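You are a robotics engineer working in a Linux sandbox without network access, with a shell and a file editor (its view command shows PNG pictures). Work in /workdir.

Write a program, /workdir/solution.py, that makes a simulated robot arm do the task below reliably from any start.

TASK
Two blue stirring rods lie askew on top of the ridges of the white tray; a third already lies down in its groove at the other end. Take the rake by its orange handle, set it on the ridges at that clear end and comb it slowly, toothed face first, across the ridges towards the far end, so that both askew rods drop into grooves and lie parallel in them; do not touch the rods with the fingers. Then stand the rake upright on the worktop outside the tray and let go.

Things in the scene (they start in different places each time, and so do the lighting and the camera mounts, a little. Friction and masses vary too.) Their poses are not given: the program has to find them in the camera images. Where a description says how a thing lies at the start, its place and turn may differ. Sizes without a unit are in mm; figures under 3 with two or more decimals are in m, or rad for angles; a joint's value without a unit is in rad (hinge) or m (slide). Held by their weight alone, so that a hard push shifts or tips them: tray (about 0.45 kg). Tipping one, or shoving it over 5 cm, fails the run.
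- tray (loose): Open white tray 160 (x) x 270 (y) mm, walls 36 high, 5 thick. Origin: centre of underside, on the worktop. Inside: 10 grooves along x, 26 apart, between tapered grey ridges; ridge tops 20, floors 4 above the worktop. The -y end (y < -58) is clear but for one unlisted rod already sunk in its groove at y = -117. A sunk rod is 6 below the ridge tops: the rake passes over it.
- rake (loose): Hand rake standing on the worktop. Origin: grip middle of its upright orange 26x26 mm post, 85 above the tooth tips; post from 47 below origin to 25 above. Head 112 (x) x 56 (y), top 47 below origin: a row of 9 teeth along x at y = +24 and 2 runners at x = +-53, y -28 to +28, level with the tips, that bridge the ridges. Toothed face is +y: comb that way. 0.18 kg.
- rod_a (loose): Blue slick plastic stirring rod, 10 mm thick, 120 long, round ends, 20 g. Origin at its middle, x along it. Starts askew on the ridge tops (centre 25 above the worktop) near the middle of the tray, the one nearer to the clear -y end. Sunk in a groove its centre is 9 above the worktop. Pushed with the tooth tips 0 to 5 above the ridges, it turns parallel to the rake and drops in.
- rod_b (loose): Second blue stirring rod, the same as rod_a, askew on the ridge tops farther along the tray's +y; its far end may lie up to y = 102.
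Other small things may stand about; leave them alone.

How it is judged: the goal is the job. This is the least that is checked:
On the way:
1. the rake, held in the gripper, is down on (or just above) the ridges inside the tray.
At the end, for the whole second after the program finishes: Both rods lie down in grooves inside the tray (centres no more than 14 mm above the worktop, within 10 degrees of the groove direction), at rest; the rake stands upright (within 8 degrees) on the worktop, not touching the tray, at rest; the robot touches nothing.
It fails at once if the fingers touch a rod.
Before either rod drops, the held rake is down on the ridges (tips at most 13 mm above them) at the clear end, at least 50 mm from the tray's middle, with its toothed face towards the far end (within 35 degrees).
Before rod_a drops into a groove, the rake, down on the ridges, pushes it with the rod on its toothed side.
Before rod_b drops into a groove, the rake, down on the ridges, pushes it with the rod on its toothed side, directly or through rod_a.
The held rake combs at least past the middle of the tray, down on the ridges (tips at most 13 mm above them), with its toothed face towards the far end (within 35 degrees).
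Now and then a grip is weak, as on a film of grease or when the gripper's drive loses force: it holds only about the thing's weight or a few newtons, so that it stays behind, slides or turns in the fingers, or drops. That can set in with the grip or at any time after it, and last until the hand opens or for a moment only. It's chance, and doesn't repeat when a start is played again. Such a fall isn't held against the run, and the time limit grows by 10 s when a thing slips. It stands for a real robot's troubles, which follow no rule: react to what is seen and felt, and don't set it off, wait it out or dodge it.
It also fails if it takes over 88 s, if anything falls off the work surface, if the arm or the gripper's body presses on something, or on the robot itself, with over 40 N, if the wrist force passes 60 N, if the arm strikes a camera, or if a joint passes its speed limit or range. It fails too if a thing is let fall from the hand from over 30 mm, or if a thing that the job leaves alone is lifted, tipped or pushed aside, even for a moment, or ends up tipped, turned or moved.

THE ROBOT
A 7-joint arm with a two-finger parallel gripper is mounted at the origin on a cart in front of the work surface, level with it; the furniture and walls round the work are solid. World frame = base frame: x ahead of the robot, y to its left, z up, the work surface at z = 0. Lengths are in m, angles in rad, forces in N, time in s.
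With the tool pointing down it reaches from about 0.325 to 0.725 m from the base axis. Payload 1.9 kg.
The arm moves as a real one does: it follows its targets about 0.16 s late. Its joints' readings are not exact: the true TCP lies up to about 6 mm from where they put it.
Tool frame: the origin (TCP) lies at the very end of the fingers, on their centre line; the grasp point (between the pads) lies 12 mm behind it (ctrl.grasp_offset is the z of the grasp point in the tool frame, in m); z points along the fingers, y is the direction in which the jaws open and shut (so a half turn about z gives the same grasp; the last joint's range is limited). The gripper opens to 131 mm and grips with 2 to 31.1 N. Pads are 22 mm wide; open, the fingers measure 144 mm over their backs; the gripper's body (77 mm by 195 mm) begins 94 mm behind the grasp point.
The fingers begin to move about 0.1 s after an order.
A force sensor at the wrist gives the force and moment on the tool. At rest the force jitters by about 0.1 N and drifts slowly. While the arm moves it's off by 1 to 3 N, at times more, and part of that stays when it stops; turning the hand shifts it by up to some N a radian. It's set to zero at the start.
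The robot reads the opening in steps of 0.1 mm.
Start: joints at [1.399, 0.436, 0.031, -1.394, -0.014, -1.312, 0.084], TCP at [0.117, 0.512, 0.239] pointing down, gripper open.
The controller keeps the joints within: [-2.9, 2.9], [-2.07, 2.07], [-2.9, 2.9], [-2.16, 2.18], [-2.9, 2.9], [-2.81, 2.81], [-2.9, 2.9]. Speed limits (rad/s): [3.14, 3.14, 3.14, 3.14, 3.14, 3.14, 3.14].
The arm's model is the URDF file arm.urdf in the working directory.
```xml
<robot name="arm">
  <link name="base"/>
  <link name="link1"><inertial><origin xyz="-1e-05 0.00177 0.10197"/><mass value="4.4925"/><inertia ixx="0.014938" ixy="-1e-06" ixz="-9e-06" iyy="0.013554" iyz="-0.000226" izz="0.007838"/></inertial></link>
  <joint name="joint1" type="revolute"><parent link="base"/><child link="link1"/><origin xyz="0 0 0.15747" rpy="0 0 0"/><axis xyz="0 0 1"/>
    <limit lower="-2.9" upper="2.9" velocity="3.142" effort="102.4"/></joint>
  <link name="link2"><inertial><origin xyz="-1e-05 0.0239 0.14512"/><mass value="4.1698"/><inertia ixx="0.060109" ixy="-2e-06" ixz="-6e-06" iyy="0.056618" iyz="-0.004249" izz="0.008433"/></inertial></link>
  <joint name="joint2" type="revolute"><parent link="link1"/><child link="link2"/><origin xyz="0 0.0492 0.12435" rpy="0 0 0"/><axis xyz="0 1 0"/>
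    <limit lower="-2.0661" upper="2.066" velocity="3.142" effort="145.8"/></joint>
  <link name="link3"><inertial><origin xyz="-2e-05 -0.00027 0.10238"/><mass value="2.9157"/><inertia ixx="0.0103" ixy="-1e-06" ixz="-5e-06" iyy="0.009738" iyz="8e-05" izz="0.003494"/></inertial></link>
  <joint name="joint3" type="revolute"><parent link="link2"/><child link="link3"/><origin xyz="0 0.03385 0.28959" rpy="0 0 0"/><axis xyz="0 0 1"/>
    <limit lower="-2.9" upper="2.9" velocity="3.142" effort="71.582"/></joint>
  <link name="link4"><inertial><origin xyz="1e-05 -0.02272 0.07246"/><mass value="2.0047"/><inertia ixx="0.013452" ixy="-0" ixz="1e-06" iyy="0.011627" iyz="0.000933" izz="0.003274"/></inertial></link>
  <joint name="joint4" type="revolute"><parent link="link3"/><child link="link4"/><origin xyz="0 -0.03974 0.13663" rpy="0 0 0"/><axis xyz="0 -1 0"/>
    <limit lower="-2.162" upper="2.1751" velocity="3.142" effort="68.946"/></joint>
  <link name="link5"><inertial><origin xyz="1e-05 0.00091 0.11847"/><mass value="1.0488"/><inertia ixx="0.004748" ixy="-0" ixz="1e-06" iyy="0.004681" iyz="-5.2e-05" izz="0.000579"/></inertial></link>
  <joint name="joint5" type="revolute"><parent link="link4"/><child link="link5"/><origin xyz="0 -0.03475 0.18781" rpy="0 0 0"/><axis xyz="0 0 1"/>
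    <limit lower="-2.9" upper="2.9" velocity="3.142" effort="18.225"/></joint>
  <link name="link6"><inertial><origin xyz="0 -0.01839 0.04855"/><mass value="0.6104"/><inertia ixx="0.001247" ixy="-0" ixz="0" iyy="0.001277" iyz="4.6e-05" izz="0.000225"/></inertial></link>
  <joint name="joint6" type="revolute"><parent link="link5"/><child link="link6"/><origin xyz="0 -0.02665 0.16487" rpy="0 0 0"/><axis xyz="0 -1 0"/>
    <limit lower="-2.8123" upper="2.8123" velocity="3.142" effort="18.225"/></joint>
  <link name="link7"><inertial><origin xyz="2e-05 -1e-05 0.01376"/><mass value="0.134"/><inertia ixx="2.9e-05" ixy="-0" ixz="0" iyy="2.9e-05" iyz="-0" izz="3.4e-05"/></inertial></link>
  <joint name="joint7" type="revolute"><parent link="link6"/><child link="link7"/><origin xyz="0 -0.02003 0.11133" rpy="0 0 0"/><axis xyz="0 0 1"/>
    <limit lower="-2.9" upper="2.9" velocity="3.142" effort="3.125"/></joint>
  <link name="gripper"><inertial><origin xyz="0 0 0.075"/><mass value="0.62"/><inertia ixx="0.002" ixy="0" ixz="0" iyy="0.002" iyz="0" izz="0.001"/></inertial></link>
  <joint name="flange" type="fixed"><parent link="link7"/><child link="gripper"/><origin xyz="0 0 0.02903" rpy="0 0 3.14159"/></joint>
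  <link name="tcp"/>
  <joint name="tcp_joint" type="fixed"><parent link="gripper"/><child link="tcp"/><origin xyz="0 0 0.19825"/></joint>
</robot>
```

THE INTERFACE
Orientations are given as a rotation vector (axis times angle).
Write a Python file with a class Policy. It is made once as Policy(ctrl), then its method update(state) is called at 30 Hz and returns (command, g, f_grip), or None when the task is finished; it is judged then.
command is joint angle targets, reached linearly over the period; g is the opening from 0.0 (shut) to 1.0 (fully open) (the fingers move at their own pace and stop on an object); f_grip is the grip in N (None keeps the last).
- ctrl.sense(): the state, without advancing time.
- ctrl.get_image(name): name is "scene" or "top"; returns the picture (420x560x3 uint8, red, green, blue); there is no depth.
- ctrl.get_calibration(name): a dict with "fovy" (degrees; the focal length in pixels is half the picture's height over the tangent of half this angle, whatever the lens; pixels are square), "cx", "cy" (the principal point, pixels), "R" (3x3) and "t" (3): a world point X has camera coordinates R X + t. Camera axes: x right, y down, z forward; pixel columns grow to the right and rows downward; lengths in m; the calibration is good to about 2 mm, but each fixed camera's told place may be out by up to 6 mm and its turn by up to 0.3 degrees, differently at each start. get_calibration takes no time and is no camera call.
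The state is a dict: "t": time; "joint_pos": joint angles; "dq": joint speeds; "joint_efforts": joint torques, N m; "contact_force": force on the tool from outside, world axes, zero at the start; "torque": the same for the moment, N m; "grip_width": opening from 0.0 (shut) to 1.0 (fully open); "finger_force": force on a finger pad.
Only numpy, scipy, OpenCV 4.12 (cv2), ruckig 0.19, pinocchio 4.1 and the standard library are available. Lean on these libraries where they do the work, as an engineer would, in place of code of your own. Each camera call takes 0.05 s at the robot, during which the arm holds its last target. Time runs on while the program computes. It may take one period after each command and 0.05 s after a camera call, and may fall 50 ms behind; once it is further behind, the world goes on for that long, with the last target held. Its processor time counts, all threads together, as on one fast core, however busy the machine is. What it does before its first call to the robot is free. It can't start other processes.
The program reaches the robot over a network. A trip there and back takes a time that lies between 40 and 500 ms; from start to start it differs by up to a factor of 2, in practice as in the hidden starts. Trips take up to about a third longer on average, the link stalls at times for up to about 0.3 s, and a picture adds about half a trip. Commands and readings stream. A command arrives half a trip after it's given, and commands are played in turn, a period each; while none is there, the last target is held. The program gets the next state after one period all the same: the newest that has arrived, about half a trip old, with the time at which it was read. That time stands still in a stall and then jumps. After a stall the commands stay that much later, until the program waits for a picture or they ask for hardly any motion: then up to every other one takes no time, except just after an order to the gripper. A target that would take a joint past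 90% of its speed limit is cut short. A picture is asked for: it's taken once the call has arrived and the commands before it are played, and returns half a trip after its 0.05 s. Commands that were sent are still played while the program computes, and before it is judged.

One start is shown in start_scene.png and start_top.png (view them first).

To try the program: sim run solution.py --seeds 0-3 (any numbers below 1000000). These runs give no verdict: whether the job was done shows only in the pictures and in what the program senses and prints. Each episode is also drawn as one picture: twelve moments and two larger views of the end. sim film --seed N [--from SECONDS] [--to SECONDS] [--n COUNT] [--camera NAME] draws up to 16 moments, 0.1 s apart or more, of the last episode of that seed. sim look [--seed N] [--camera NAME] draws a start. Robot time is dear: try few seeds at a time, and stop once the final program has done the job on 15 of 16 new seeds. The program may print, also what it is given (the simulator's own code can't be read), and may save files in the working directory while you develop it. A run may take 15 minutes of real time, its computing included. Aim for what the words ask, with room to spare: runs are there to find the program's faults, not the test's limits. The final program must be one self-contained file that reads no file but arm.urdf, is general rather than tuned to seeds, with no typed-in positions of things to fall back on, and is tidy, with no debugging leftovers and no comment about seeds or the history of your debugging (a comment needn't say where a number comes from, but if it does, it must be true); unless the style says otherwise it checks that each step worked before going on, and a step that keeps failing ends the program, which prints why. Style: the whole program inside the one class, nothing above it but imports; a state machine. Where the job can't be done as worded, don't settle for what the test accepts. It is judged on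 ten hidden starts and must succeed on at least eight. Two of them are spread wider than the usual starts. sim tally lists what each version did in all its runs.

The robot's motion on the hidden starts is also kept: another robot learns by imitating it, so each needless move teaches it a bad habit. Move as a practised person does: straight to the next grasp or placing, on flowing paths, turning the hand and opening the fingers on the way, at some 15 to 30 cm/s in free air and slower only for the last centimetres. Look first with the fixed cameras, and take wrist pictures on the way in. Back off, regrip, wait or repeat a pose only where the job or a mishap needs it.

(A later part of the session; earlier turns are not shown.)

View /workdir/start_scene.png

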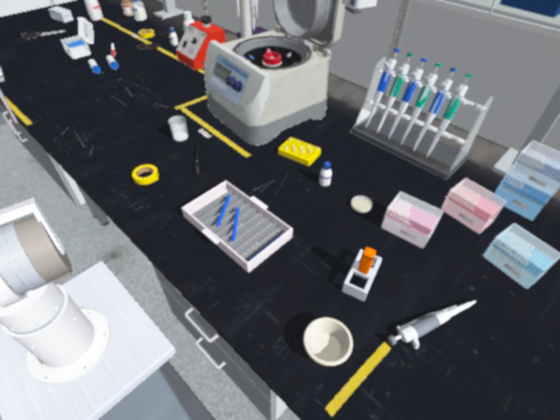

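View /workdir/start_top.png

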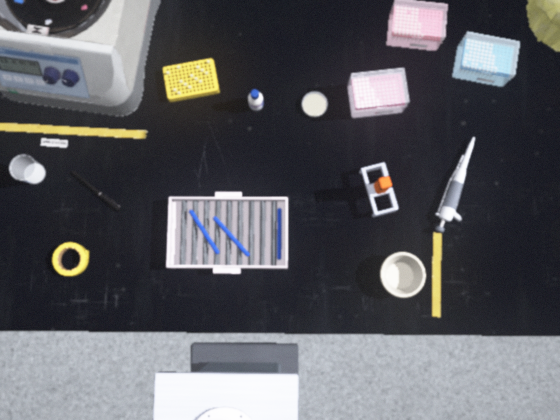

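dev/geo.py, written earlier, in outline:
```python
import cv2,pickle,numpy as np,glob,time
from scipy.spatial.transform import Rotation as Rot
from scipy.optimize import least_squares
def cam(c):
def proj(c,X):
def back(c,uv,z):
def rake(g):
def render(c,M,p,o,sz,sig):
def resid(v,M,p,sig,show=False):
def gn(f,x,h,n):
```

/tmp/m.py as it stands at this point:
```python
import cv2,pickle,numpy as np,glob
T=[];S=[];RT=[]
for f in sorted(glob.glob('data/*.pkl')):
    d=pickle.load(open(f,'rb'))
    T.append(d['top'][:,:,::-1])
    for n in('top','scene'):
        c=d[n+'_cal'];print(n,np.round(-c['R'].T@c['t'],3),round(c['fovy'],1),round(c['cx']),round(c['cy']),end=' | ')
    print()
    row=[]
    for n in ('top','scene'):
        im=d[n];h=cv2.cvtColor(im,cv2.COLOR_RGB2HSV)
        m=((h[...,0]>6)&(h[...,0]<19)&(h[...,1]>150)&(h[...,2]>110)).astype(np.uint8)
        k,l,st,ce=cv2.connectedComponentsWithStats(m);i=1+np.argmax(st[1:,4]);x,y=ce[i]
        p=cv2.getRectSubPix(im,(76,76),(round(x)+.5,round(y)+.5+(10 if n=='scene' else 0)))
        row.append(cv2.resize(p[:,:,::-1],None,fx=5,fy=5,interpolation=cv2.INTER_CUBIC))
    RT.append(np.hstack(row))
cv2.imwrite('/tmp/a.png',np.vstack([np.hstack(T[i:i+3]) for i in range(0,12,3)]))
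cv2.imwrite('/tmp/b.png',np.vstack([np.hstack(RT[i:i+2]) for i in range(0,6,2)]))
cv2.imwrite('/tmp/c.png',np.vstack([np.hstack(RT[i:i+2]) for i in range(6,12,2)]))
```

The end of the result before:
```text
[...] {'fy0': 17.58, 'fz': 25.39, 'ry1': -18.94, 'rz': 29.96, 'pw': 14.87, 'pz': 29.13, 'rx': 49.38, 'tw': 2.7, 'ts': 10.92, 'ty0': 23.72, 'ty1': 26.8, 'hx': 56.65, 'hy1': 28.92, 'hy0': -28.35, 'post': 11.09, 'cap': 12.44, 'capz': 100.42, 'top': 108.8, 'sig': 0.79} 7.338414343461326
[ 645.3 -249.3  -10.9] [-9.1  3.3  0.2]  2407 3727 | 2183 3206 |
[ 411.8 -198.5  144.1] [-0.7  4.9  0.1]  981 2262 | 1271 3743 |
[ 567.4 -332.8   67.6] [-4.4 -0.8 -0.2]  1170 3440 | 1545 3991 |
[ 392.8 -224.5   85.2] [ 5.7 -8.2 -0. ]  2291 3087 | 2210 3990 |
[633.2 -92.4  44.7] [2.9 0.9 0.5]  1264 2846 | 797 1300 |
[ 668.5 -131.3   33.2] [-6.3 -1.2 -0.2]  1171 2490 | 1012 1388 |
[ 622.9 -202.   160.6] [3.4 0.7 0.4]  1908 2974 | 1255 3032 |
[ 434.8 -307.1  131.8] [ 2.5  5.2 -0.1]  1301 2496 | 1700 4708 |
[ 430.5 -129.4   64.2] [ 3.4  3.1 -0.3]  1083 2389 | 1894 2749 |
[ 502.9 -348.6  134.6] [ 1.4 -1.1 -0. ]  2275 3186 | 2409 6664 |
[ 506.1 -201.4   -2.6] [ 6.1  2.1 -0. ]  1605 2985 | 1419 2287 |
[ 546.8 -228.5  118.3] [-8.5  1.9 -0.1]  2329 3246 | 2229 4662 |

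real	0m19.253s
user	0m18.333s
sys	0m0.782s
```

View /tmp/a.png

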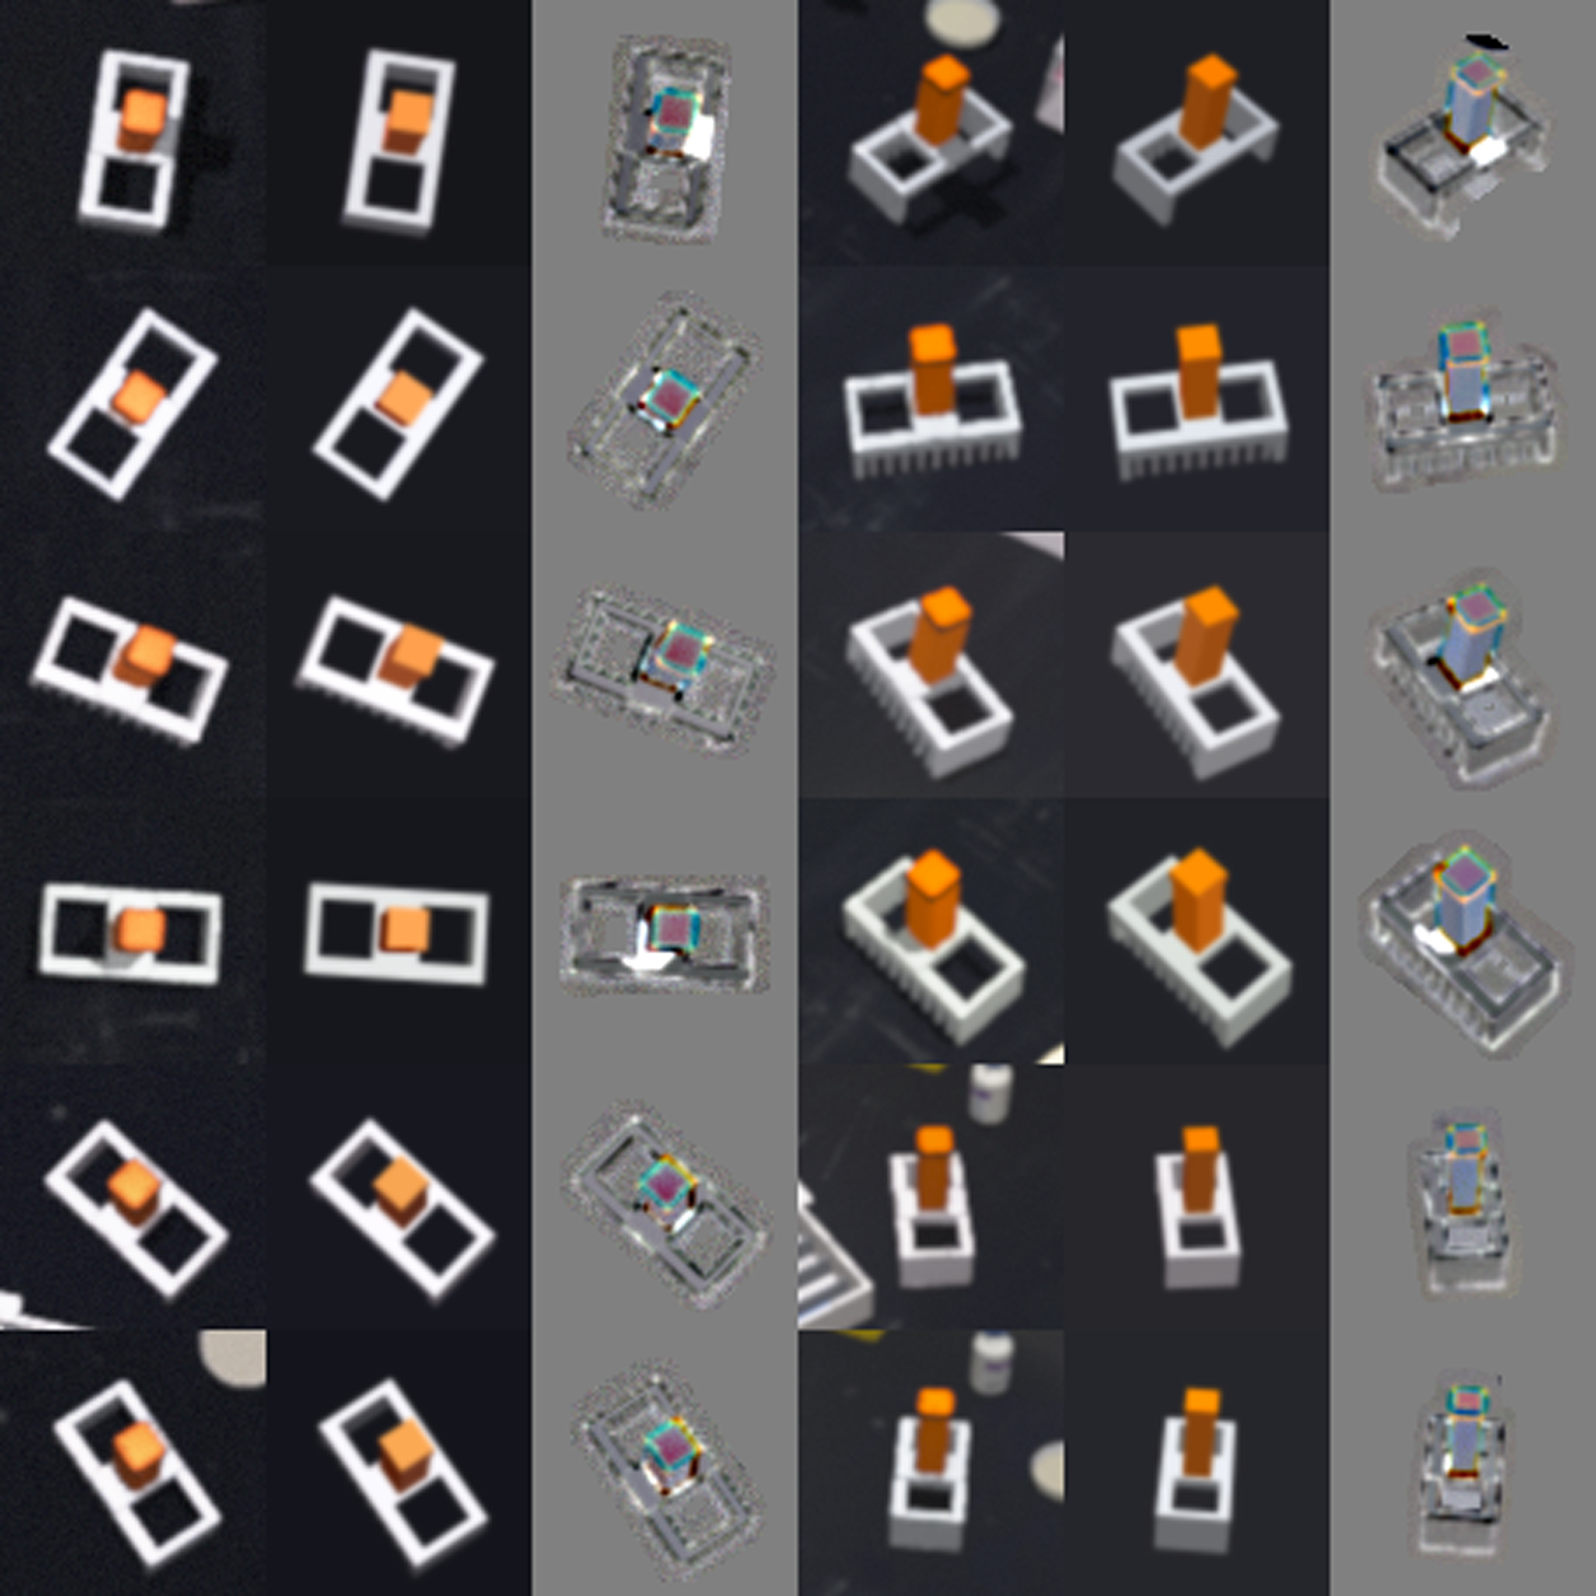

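```bash
cd /workdir; cat > /tmp/k.py <<'E'
import sys;sys.path.insert(0,'dev')
from geo import *
import pinocchio as pin
m=pin.buildModelFromUrdf('arm.urdf');d=m.createData()
q=np.array([1.399, 0.436, 0.031, -1.394, -0.014, -1.312, 0.084]);pin.framesForwardKinematics(m,d,q);print(d.oMf[m.getFrameId('tcp')]);print([np.round(o.translation,3) for o in d.oMi])
D=pickle.load(open('data/003.pkl','rb'));c=cam(D['top_cal'])
for uv in [(135,110),(140,60),(0,95),(213,80),(268,95),(402,264),(95,190)]:print(uv,back(c,uv,0))
rows=[]
for k in (1,3,9,7):
  D=pickle.load(open('data/%03d.pkl'%k,'rb'));r=[]
  for n in('top','scene'):
    im=D[n];c=cam(D[n+'_cal']);u=proj(c,np.array([.57,.02,.02])).astype(int)
    r.append(cv2.resize(im[u[1]-65:u[1]+65,u[0]-100:u[0]+100,::-1],None,fx=4,fy=4,interpolation=cv2.INTER_CUBIC))
  rows.append(np.hstack(r))
cv2.imwrite('/tmp/a.png',np.vstack(rows[:3]))
E
python3 /tmp/k.py
```

View /tmp/a.png

```text
  R =
    0.222235     0.974993  0.000410558
    0.974993    -0.222235 -0.000260619
-0.000162862   0.00045821           -1
  p = 0.116671 0.511845 0.238277

[array([0., 0., 0.]), array([0.   , 0.   , 0.157]), array([-0.048,  0.008,  0.282]), array([-0.061,  0.135,  0.544]), array([-0.012,  0.186,  0.668]), array([0.048, 0.361, 0.619]), array([0.097, 0.515, 0.577]), array([0.117, 0.512, 0.466])]
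(135, 110) [0.74015464 0.22719294 0.        ]
(140, 60) [0.86248708 0.21650334 0.        ]
(0, 95) [0.78234378 0.5465947  0.        ]
(213, 80) [0.81009018 0.04272412 0.        ]
(268, 95) [ 0.77103007 -0.08737991  0.        ]
(402, 264) [ 0.36647567 -0.38783828  0.        ]
(95, 190) [0.55099349 0.31805394 0.        ]
```

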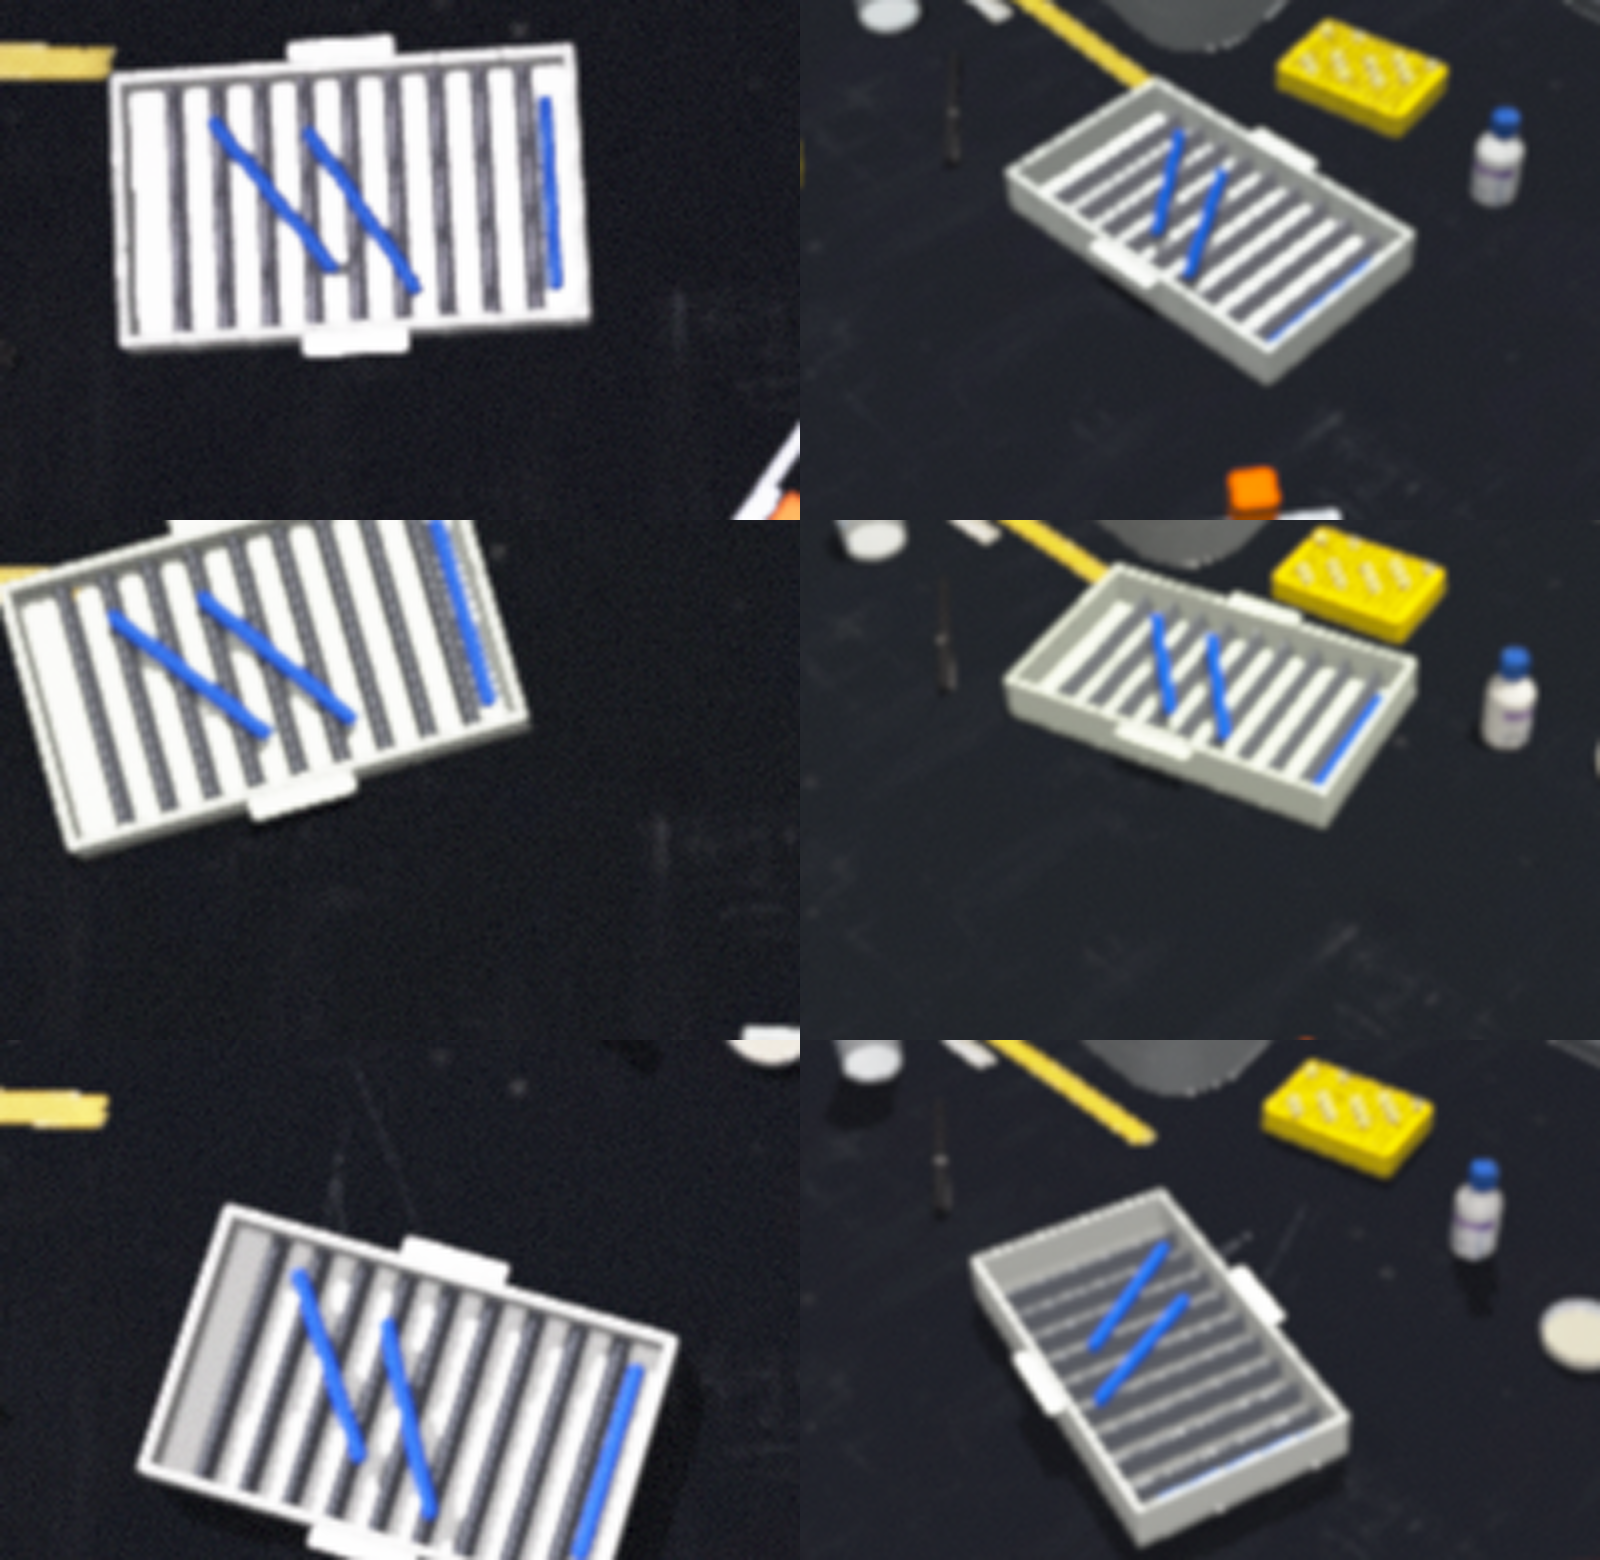

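```bash
cd /workdir; cat > dev/v0.py <<'E'
import cv2
import numpy as np
import pinocchio as pin
import ruckig
from scipy.spatial.transform import Rotation


class Policy:
    DT = 1 / 30
    def __init__(self, ctrl):
        self.ctrl = ctrl
        cv2.setNumThreads(1)
        self.arm = pin.buildModelFromUrdf("arm.urdf")
        self.arm_data = self.arm.createData()
        self.tcp_id = self.arm.getFrameId("tcp")
        self.rake_model = self._box_model(
            [(x - 2.5, x + 2.5, 23, 27, 0, 26, 2) for x in range(-44, 45, 11)]
            + [(-50, 50, 18, 28.5, 26, 38, 0), (-50, 50, -28, -19.3, 30, 38, 0),
               (-15, 15, -19.3, 18, 30, 38, 0), (49.7, 56.3, -28, 28.5, 0, 38, 0),
               (-56.3, -49.7, -28, 28.5, 0, 38, 0), (-12, 12, -12, 12, 38, 109, 1)])
        self.tray_model = self._box_model(
            [(-75, 75, -130, 130, 0, 12, 1), (-80, 80, -135, -130, 0, 36, 0),
             (-80, 80, 130, 135, 0, 36, 0), (-80, -75, -130, 130, 0, 36, 0),
             (75, 80, -130, 130, 0, 36, 0), (80, 93, -30, 30, 32, 36, 0),
             (-93, -80, -30, 30, 32, 36, 0)])
        self.legs=[];self.clock=0.;self.gen=None;self.opening=1.;self.force=31.

    # vision
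    @staticmethod
    def _box_model(boxes):
        boxes = np.array(boxes, float)
        corner = np.array([(i, 2 + j, 4 + k) for i in (0, 1) for j in (0, 1) for k in (0, 1)])
        face = [(0, 1, 3, 2), (4, 5, 7, 6), (0, 1, 5, 4), (2, 3, 7, 6), (0, 2, 6, 4), (1, 3, 7, 5)]
        side = np.tile(np.arange(6), len(boxes))
        return {"quads": boxes[:, corner][:, face].reshape(-1, 4, 3) / 1000,
                "normals": np.eye(3)[side // 2] * (2 * (side % 2) - 1)[:, None],
                "shade": 1 + 3 * np.repeat(boxes[:, 6], 6).astype(int) + side // 2,
                "layer": np.repeat(boxes[:, 5], 6) + 0.1 * (side == 5)}

    def _camera(self, name):
        cal = self.ctrl.get_calibration(name)
        f = 210 / np.tan(np.radians(cal["fovy"]) / 2)
        lens = np.array([[f, 0, cal["cx"]], [0, f, cal["cy"]], [0, 0, 1]])
        return lens @ np.column_stack([cal["R"], cal["t"]])

    @staticmethod
    def _project(cam, points):
        u = points @ cam[:, :3].T + cam[:, 3]
        return u[..., :2] / u[..., 2:]

    @staticmethod
    def _eye(cam):
        return -np.linalg.solve(cam[:, :3], cam[:, 3])

    def _on_plane(self, cam, pixels, z):
        rays = np.linalg.solve(cam[:, :3], np.column_stack([pixels, np.ones(len(pixels))]).T).T
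        eye = self._eye(cam)
        return eye + rays * (z - eye[2]) / rays[:, 2:]

    @staticmethod
    def _flat_pose(x, y, z, yaw):
        return pin.SE3(pin.rpy.rpyToMatrix(0, 0, yaw), np.array([x, y, z], float))

    @staticmethod
    def _yaw(pose):
        return np.arctan2(pose.rotation[1, 0], pose.rotation[0, 0])

    def _render(self, model, cam, corner, size):
        fine = 4
        quads = model["quads"]
        to_eye = self._eye(cam) - quads.mean(1)
        seen = np.flatnonzero((to_eye * model["normals"]).sum(1) > 0)
        seen = seen[np.lexsort((-np.linalg.norm(to_eye[seen], axis=1), model["layer"][seen]))]
        outline = ((self._project(cam, quads[seen]) - corner + 0.5) * fine - 0.5) * 16
        labels = np.zeros((size[1] * fine, size[0] * fine), np.uint8)
        for quad, shade in zip(outline.round().astype(np.int32), model["shade"][seen]):
            cv2.fillConvexPoly(labels, quad, int(shade), cv2.LINE_8, 4)
        cover = [cv2.resize(cv2.compare(labels, k, cv2.CMP_EQ), size, interpolation=cv2.INTER_AREA)
                 for k in range(model["shade"].max() + 1)]
        return cv2.GaussianBlur(np.dstack(cover).astype(np.float32) / 255, (5, 5), 0.8)

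    def _fit(self, model, cam, image, pose, steps=4):
        pixels = self._project(cam @ pose.homogeneous, model["quads"].reshape(-1, 3))
        corner = np.maximum(pixels.min(0) - 7, 0).astype(int)
        end = np.minimum(pixels.max(0) + 8, image.shape[1::-1]).astype(int)
        size = tuple(int(n) for n in end - corner)
        patch = image[corner[1]:end[1], corner[0]:end[0]].astype(np.float32)
        moves = np.diag([.001, .001, 0, 0, 0, .001 / np.abs(model["quads"][..., :2]).max()])[[0, 1, 5]]
        for step in range(steps + 1):
            cover = self._render(model, cam @ pose.homogeneous, corner, size)
            disc = np.ones((7, 7), np.uint8)
            near = cv2.dilate((cover[..., 0] < 0.5).astype(np.uint8), disc) > 0
            if model is self.tray_model:
                near &= cv2.dilate((cover[..., 0] > 0.5).astype(np.uint8), disc) > 0
            basis, seen = cover[near], patch[near]
            weight = np.ones(len(seen), np.float32)
            for _ in range(2):
                colours = np.linalg.solve((basis.T * weight) @ basis + 0.01 * np.eye(basis.shape[1]),
                                          (basis.T * weight) @ seen)
                error = basis @ colours - seen
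                weight = 1 / (1 + (error ** 2).mean(1) / 25 ** 2)
            if step == steps:
                return pose, float(np.log1p((error ** 2).mean(1) / 15 ** 2).mean() / np.log1p(((seen-np.median(seen,0))**2).mean(1)/15**2).mean())
            jac = np.stack([((self._render(model, cam @ (pose * pin.exp6(m / 2)).homogeneous, corner, size)[near]
                              - self._render(model, cam @ (pose * pin.exp6(-m / 2)).homogeneous, corner, size)[near])
                             @ colours).ravel() for m in moves], 1)
            weighted = jac.T * np.repeat(weight, 3)
            pose = pose * pin.exp6(-1.3*np.linalg.solve(weighted @ jac + np.eye(3), weighted @ error.ravel()) @ moves)

    def _find_tray(self, cam, image):
        cell = 0.004
        grid = np.array([[cell, 0, 0.15], [0, cell, -0.6], [0, 0, 0.036], [0, 0, 1]])
        white = np.clip(image.min(2).astype(np.float32) / 120, 0, 1)
        plan = cv2.warpPerspective(cv2.blur(white, (2, 2)), cam @ grid, (190, 300), flags=cv2.INTER_LINEAR | cv2.WARP_INVERSE_MAP)
        v, u = np.mgrid[-44:45, -44:45] * cell
        best = (-np.inf,)
        for yaw in np.radians(np.arange(-90, 90, 4)):
            out = np.maximum(abs(u * np.cos(yaw) + v * np.sin(yaw)) - 0.080, abs(v * np.cos(yaw) - u * np.sin(yaw)) - 0.135)
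            rim, ring = (out > -0.012) & (out <= 0), (out > 0) & (out < 0.014)
            score = cv2.filter2D(plan, -1, (rim / rim.sum() - ring / ring.sum()).astype(np.float32))
            _, top, _, at = cv2.minMaxLoc(score)
            best = max(best, (top, *(grid @ (*at, 1))[:2], yaw))
        return self._flat_pose(best[1], best[2], 0, best[3]),best[0]

    @staticmethod
    def _orange(image):
        return cv2.inRange(cv2.cvtColor(image, cv2.COLOR_RGB2HSV), (5, 140, 70), (20, 255, 255))

    def _survey(self,pics):
        cams=self.cams
        guess,sc=self._find_tray(cams['top'],pics['top'])
        T={}
        T['top'],c1=self._fit(self.tray_model,cams['top'],pics['top'],guess,3)
        T['scene'],c2=self._fit(self.tray_model,cams['scene'],pics['scene'],T['top'],6)
        self.tray=pin.SE3.Interpolate(T['top'],T['scene'],.5)
        for n in cams: cams[n]=cams[n]@(T[n]*self.tray.inverse()).homogeneous
        _,_,st,ce=cv2.connectedComponentsWithStats(self._orange(pics['top']))
        p=self._on_plane(cams['top'],ce[1+np.argmax(st[1:,4])][None],.09)[0]
        g=min((self._fit(self.rake_model,cams['top'],pics['top'],self._flat_pose(p[0],p[1],0,y),0) for y in np.arange(12)*np.pi/12),key=lambda a:a[1])[0]
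        g,_=self._fit(self.rake_model,cams['top'],pics['top'],g,4)
        H=[[self._fit(self.rake_model,cams[n],pics[n],g*self._flat_pose(0,0,0,y),2) for n in cams] for y in(0,np.pi)]
        h=min(H,key=lambda h:h[0][1]+h[1][1])
        self.rake=pin.SE3.Interpolate(h[0][0],h[1][0],.5)
        f=lambda P:np.round(np.r_[P.translation[:2]*1e3,np.degrees(self._yaw(P))],1)
        print('tray %.2f %.2f %.2f'%(sc,c1,c2),f(self.tray),f(T['scene'])-f(T['top']),'rake',f(self.rake),f(h[1][0])-f(h[0][0]),np.round([[a[1] for a in b] for b in H],2).tolist())

    # motion
    def _fk(self,q):
        return pin.SE3(pin.updateFramePlacement(self.arm,self.arm_data,self.tcp_id) if pin.forwardKinematics(self.arm,self.arm_data,q) is None else None)
    def _ik(self,v,q):
        goal=pin.SE3(pin.rpy.rpyToMatrix(np.pi,0,v[3]),v[:3].copy());q=q.copy();free=[0,1,3,4,5,6]
        for _ in range(10):
            e=pin.log6(self._fk(q).actInv(goal)).vector
            if np.linalg.norm(e)<1e-6:break
            J=pin.computeFrameJacobian(self.arm,self.arm_data,q,self.tcp_id)[:,free]
            q[free]+=np.linalg.solve(J.T@J+1e-6*np.eye(6),J.T@e)
        return q
    def _move(self,goal,speed,overlap=0.,arc=False):
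        a=self.goal.copy();b=np.array(goal,float);self.goal=b
        L=max(np.linalg.norm(b[:3]-a[:3]),abs(b[3]-a[3])*.15,1e-5)
        inp=ruckig.InputParameter(1);inp.target_position=[L];inp.max_velocity=[speed];inp.max_acceleration=[.8];inp.max_jerk=[4.]
        tr=ruckig.Trajectory(1);ruckig.Ruckig(1).calculate(inp,tr)
        t0=max(self.clock,max([l[0]+l[1].duration for l in self.legs],default=0)-overlap)
        def path(s):
            v=a+(b-a)*s/L
            if arc:
                za,zb=complex(*a[:2]),complex(*b[:2]);z=za*(zb/za)**(s/L);v[:2]=z.real,z.imag
            return v-a
        self.legs.append((t0,tr,path))
    def _halt(self):
        self.legs=[];self.base=self.cmd.copy();self.goal=self.cmd.copy()
    def update(self,st):
        self.st=st;self.tcp=self._fk(st['joint_pos'])
        if self.gen is None:
            self.q=st['joint_pos'].copy();self.cmd=np.r_[self.tcp.translation,self._yaw(self.tcp)];self._halt();self.gen=self.run();self.log=[];self.snaps={}
        try: next(self.gen)
        except StopIteration:
            import pickle
            pickle.dump((self.log,self.snaps,self.cams,self.tray.homogeneous,self.rake.homogeneous),open('logs/v0_%d.pkl'%(self.tray.translation[0]*1e3),'wb'));print(int(self.tray.translation[0]*1e3));return None
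        self.clock+=self.DT
        while self.legs and self.clock>=self.legs[0][0]+self.legs[0][1].duration:
            _,tr,path=self.legs.pop(0);self.base=self.base+path(tr.at_time(tr.duration)[0][0])
        self.cmd=self.base+sum(p(tr.at_time(min(max(self.clock-t0,0),tr.duration))[0][0]) for t0,tr,p in self.legs)
        self.q=self._ik(self.cmd,self.q)
        self.log.append(np.r_[self.clock,st['t'],self.cmd,self.tcp.translation,st['contact_force'],st['torque'],st['grip_width'],st['finger_force']])
        return self.q,self.opening,self.force
    def wait(self,t=0):
        while self.legs: yield
        for _ in range(int(t*30)): yield
    def snap(self,n):
        self.snaps[n]=({k:self.ctrl.get_image(k) for k in self.cams},self.ctrl.sense())
    def run(self):
        self.cams={n:self._camera(n) for n in('top','scene')}
        pics={k:self.ctrl.get_image(k) for k in self.cams};self.snaps['start']=(pics,self.st)
        self._survey(pics)
        p=self.rake.translation;ry=self._yaw(self.rake);ty=self._yaw(self.tray);az=np.arctan2(p[1],p[0])
        k=0 if abs(az-ry)<2.6 else 1
        gy=ry-k*np.pi/2;cy=ty-k*np.pi/2
        self.opening=.55
        self._move([p[0],p[1],.15,gy],.3,arc=True);self._move([p[0],p[1],.068,gy],.12,.35)
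        yield from self.wait()
        self.opening=0
        yield from self.wait(1.2)
        self.snap('grip');z0=self.tcp.translation[2]
        a=self.tray.act(np.array([0,-.09,0]));b=self.tray.act(np.array([0,.082,0]))
        self._move([p[0],p[1],.148,gy],.2);self._move([a[0],a[1],.148,cy],.25,.3)
        yield from self.wait(.4)
        self.snap('hover')
        self._move([a[0],a[1],.094,cy],.1);self._move([a[0],a[1],.080,cy],.005,.15)
        F=[]
        while self.legs:
            F.append(self.st['contact_force'][2])
            if self.tcp.translation[2]<z0+.026 and F[-1]-np.median(F[-12:])>2.5:break
            yield
        zc=self.tcp.translation[2];print('touch',zc-z0,self.cmd[2]-.068)
        self._halt();z=zc-z0+.068+.002
        self._move([a[0],a[1],z,cy],.03)
        yield from self.wait(.5)
        self.snap('down')
        self._move([b[0],b[1],z,cy],.035)
        yield from self.wait(.3)
        self.snap('end')
        self._move([b[0],b[1],.148,cy],.2);self._move([p[0],p[1],.148,gy],.25,.2);self._move([p[0],p[1],.069,gy],.1,.2)
        yield from self.wait(.3)
        self.snap('set')
        self.opening=.55
        yield from self.wait(.6)
        self._move([p[0],p[1],.16,gy],.2)
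        yield from self.wait(.3)
E
mkdir -p logs; cat > dev/tv.py <<'E'
import sys,glob,pickle,time;sys.path.insert(0,'dev')
from v0 import *
class C:
    def get_calibration(s,n):return s.d[n+'_cal']
for f in sorted(glob.glob('data/*.pkl')):
    c=C();c.d=pickle.load(open(f,'rb'));P=Policy(c);P.cams={n:P._camera(n) for n in('top','scene')};t=time.process_time();P._survey(c.d);print(round(time.process_time()-t,2))
E
OMP_NUM_THREADS=1 python3 dev/tv.py
```

```text
tray 0.52 0.17 0.10 [554.1  15.3 -14.1] [-8.3  4.2  0.1] rake [ 640.9 -247.5  -10.8] [-1.1 -0.8  0.2] [[0.22, 0.21], [0.13, 0.14]]
0.45
tray 0.50 0.21 0.11 [607.7  54.    2.9] [0.2 4.5 0.3] rake [ 411.7 -196.2  144. ] [-1.8  1.2 -0.3] [[0.06, 0.1], [0.12, 0.22]]
0.44
tray 0.51 0.17 0.09 [587.5  32.8 -16.9] [-1.9  1.9  0.2] rake [ 565.6 -333.1   67.3] [-2.7 -2.1 -0.7] [[0.08, 0.12], [0.19, 0.23]]
0.48
tray 0.48 0.22 0.15 [647.4  96.2  15.2] [ 8.2 -5.6  0.2] rake [ 396.4 -228.6   85. ] [-2.2 -1.4 -0.6] [[0.12, 0.16], [0.18, 0.26]]
0.43
tray 0.57 0.09 0.06 [495.6  36.5 -14.5] [0.8 0.7 0.5] rake [634.5 -91.7  44.9] [ 0.5 -0.6 -0.1] [[0.1, 0.11], [0.17, 0.14]]
0.46
tray 0.53 0.18 0.10 [4.939e+02 8.400e+01 3.000e-01] [-4.2 -0.9 -0.6] rake [ 665.4 -131.9   33.1] [-0.3  1.3  0.3] [[0.08, 0.11], [0.15, 0.15]]
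0.44
tray 0.50 0.27 0.16 [ 6.534e+02  3.760e+01 -1.000e-01] [3.2 1.5 1.1] rake [ 625.1 -201.7  160.9] [-3.8 -0.1 -0.6] [[0.13, 0.14], [0.21, 0.27]]
0.44
tray 0.44 0.11 0.09 [466.9  22.5  -4.2] [ 2.7  6.1 -0.1] rake [ 436.1 -304.6  131.7] [ 0.3 -0.7  0.2] [[0.08, 0.1], [0.14, 0.24]]
0.46
tray 0.40 0.09 0.11 [626.8  44.6 -12.1] [5.6 4.5 0.3] rake [ 432.7 -127.8   63.9] [-1.8 -0.7 -0.8] [[0.08, 0.13], [0.16, 0.18]]
0.44
tray 0.52 1.18 0.92 [151.6 362.9   0.7] [ 4.6 -2.5 -0.1] rake [ 504.1 -349.7  134.6] [-1.4  1.3  0. ] [[0.12, 0.18], [0.16, 0.3]]
0.47
tray 0.52 0.17 0.07 [540.   37.  -13.1] [6.2 1.3 0.3] rake [ 509.3 -200.5   -2.7] [-0.9  0.6 -0.2] [[0.12, 0.11], [0.2, 0.16]]
0.44
tray 0.55 0.13 0.12 [559.3   8.2   9.4] [-7.5  4.4  0. ] rake [ 542.7 -227.5  118.3] [-0.8 -2.2  0. ] [[0.12, 0.14], [0.19, 0.28]]
0.47
```

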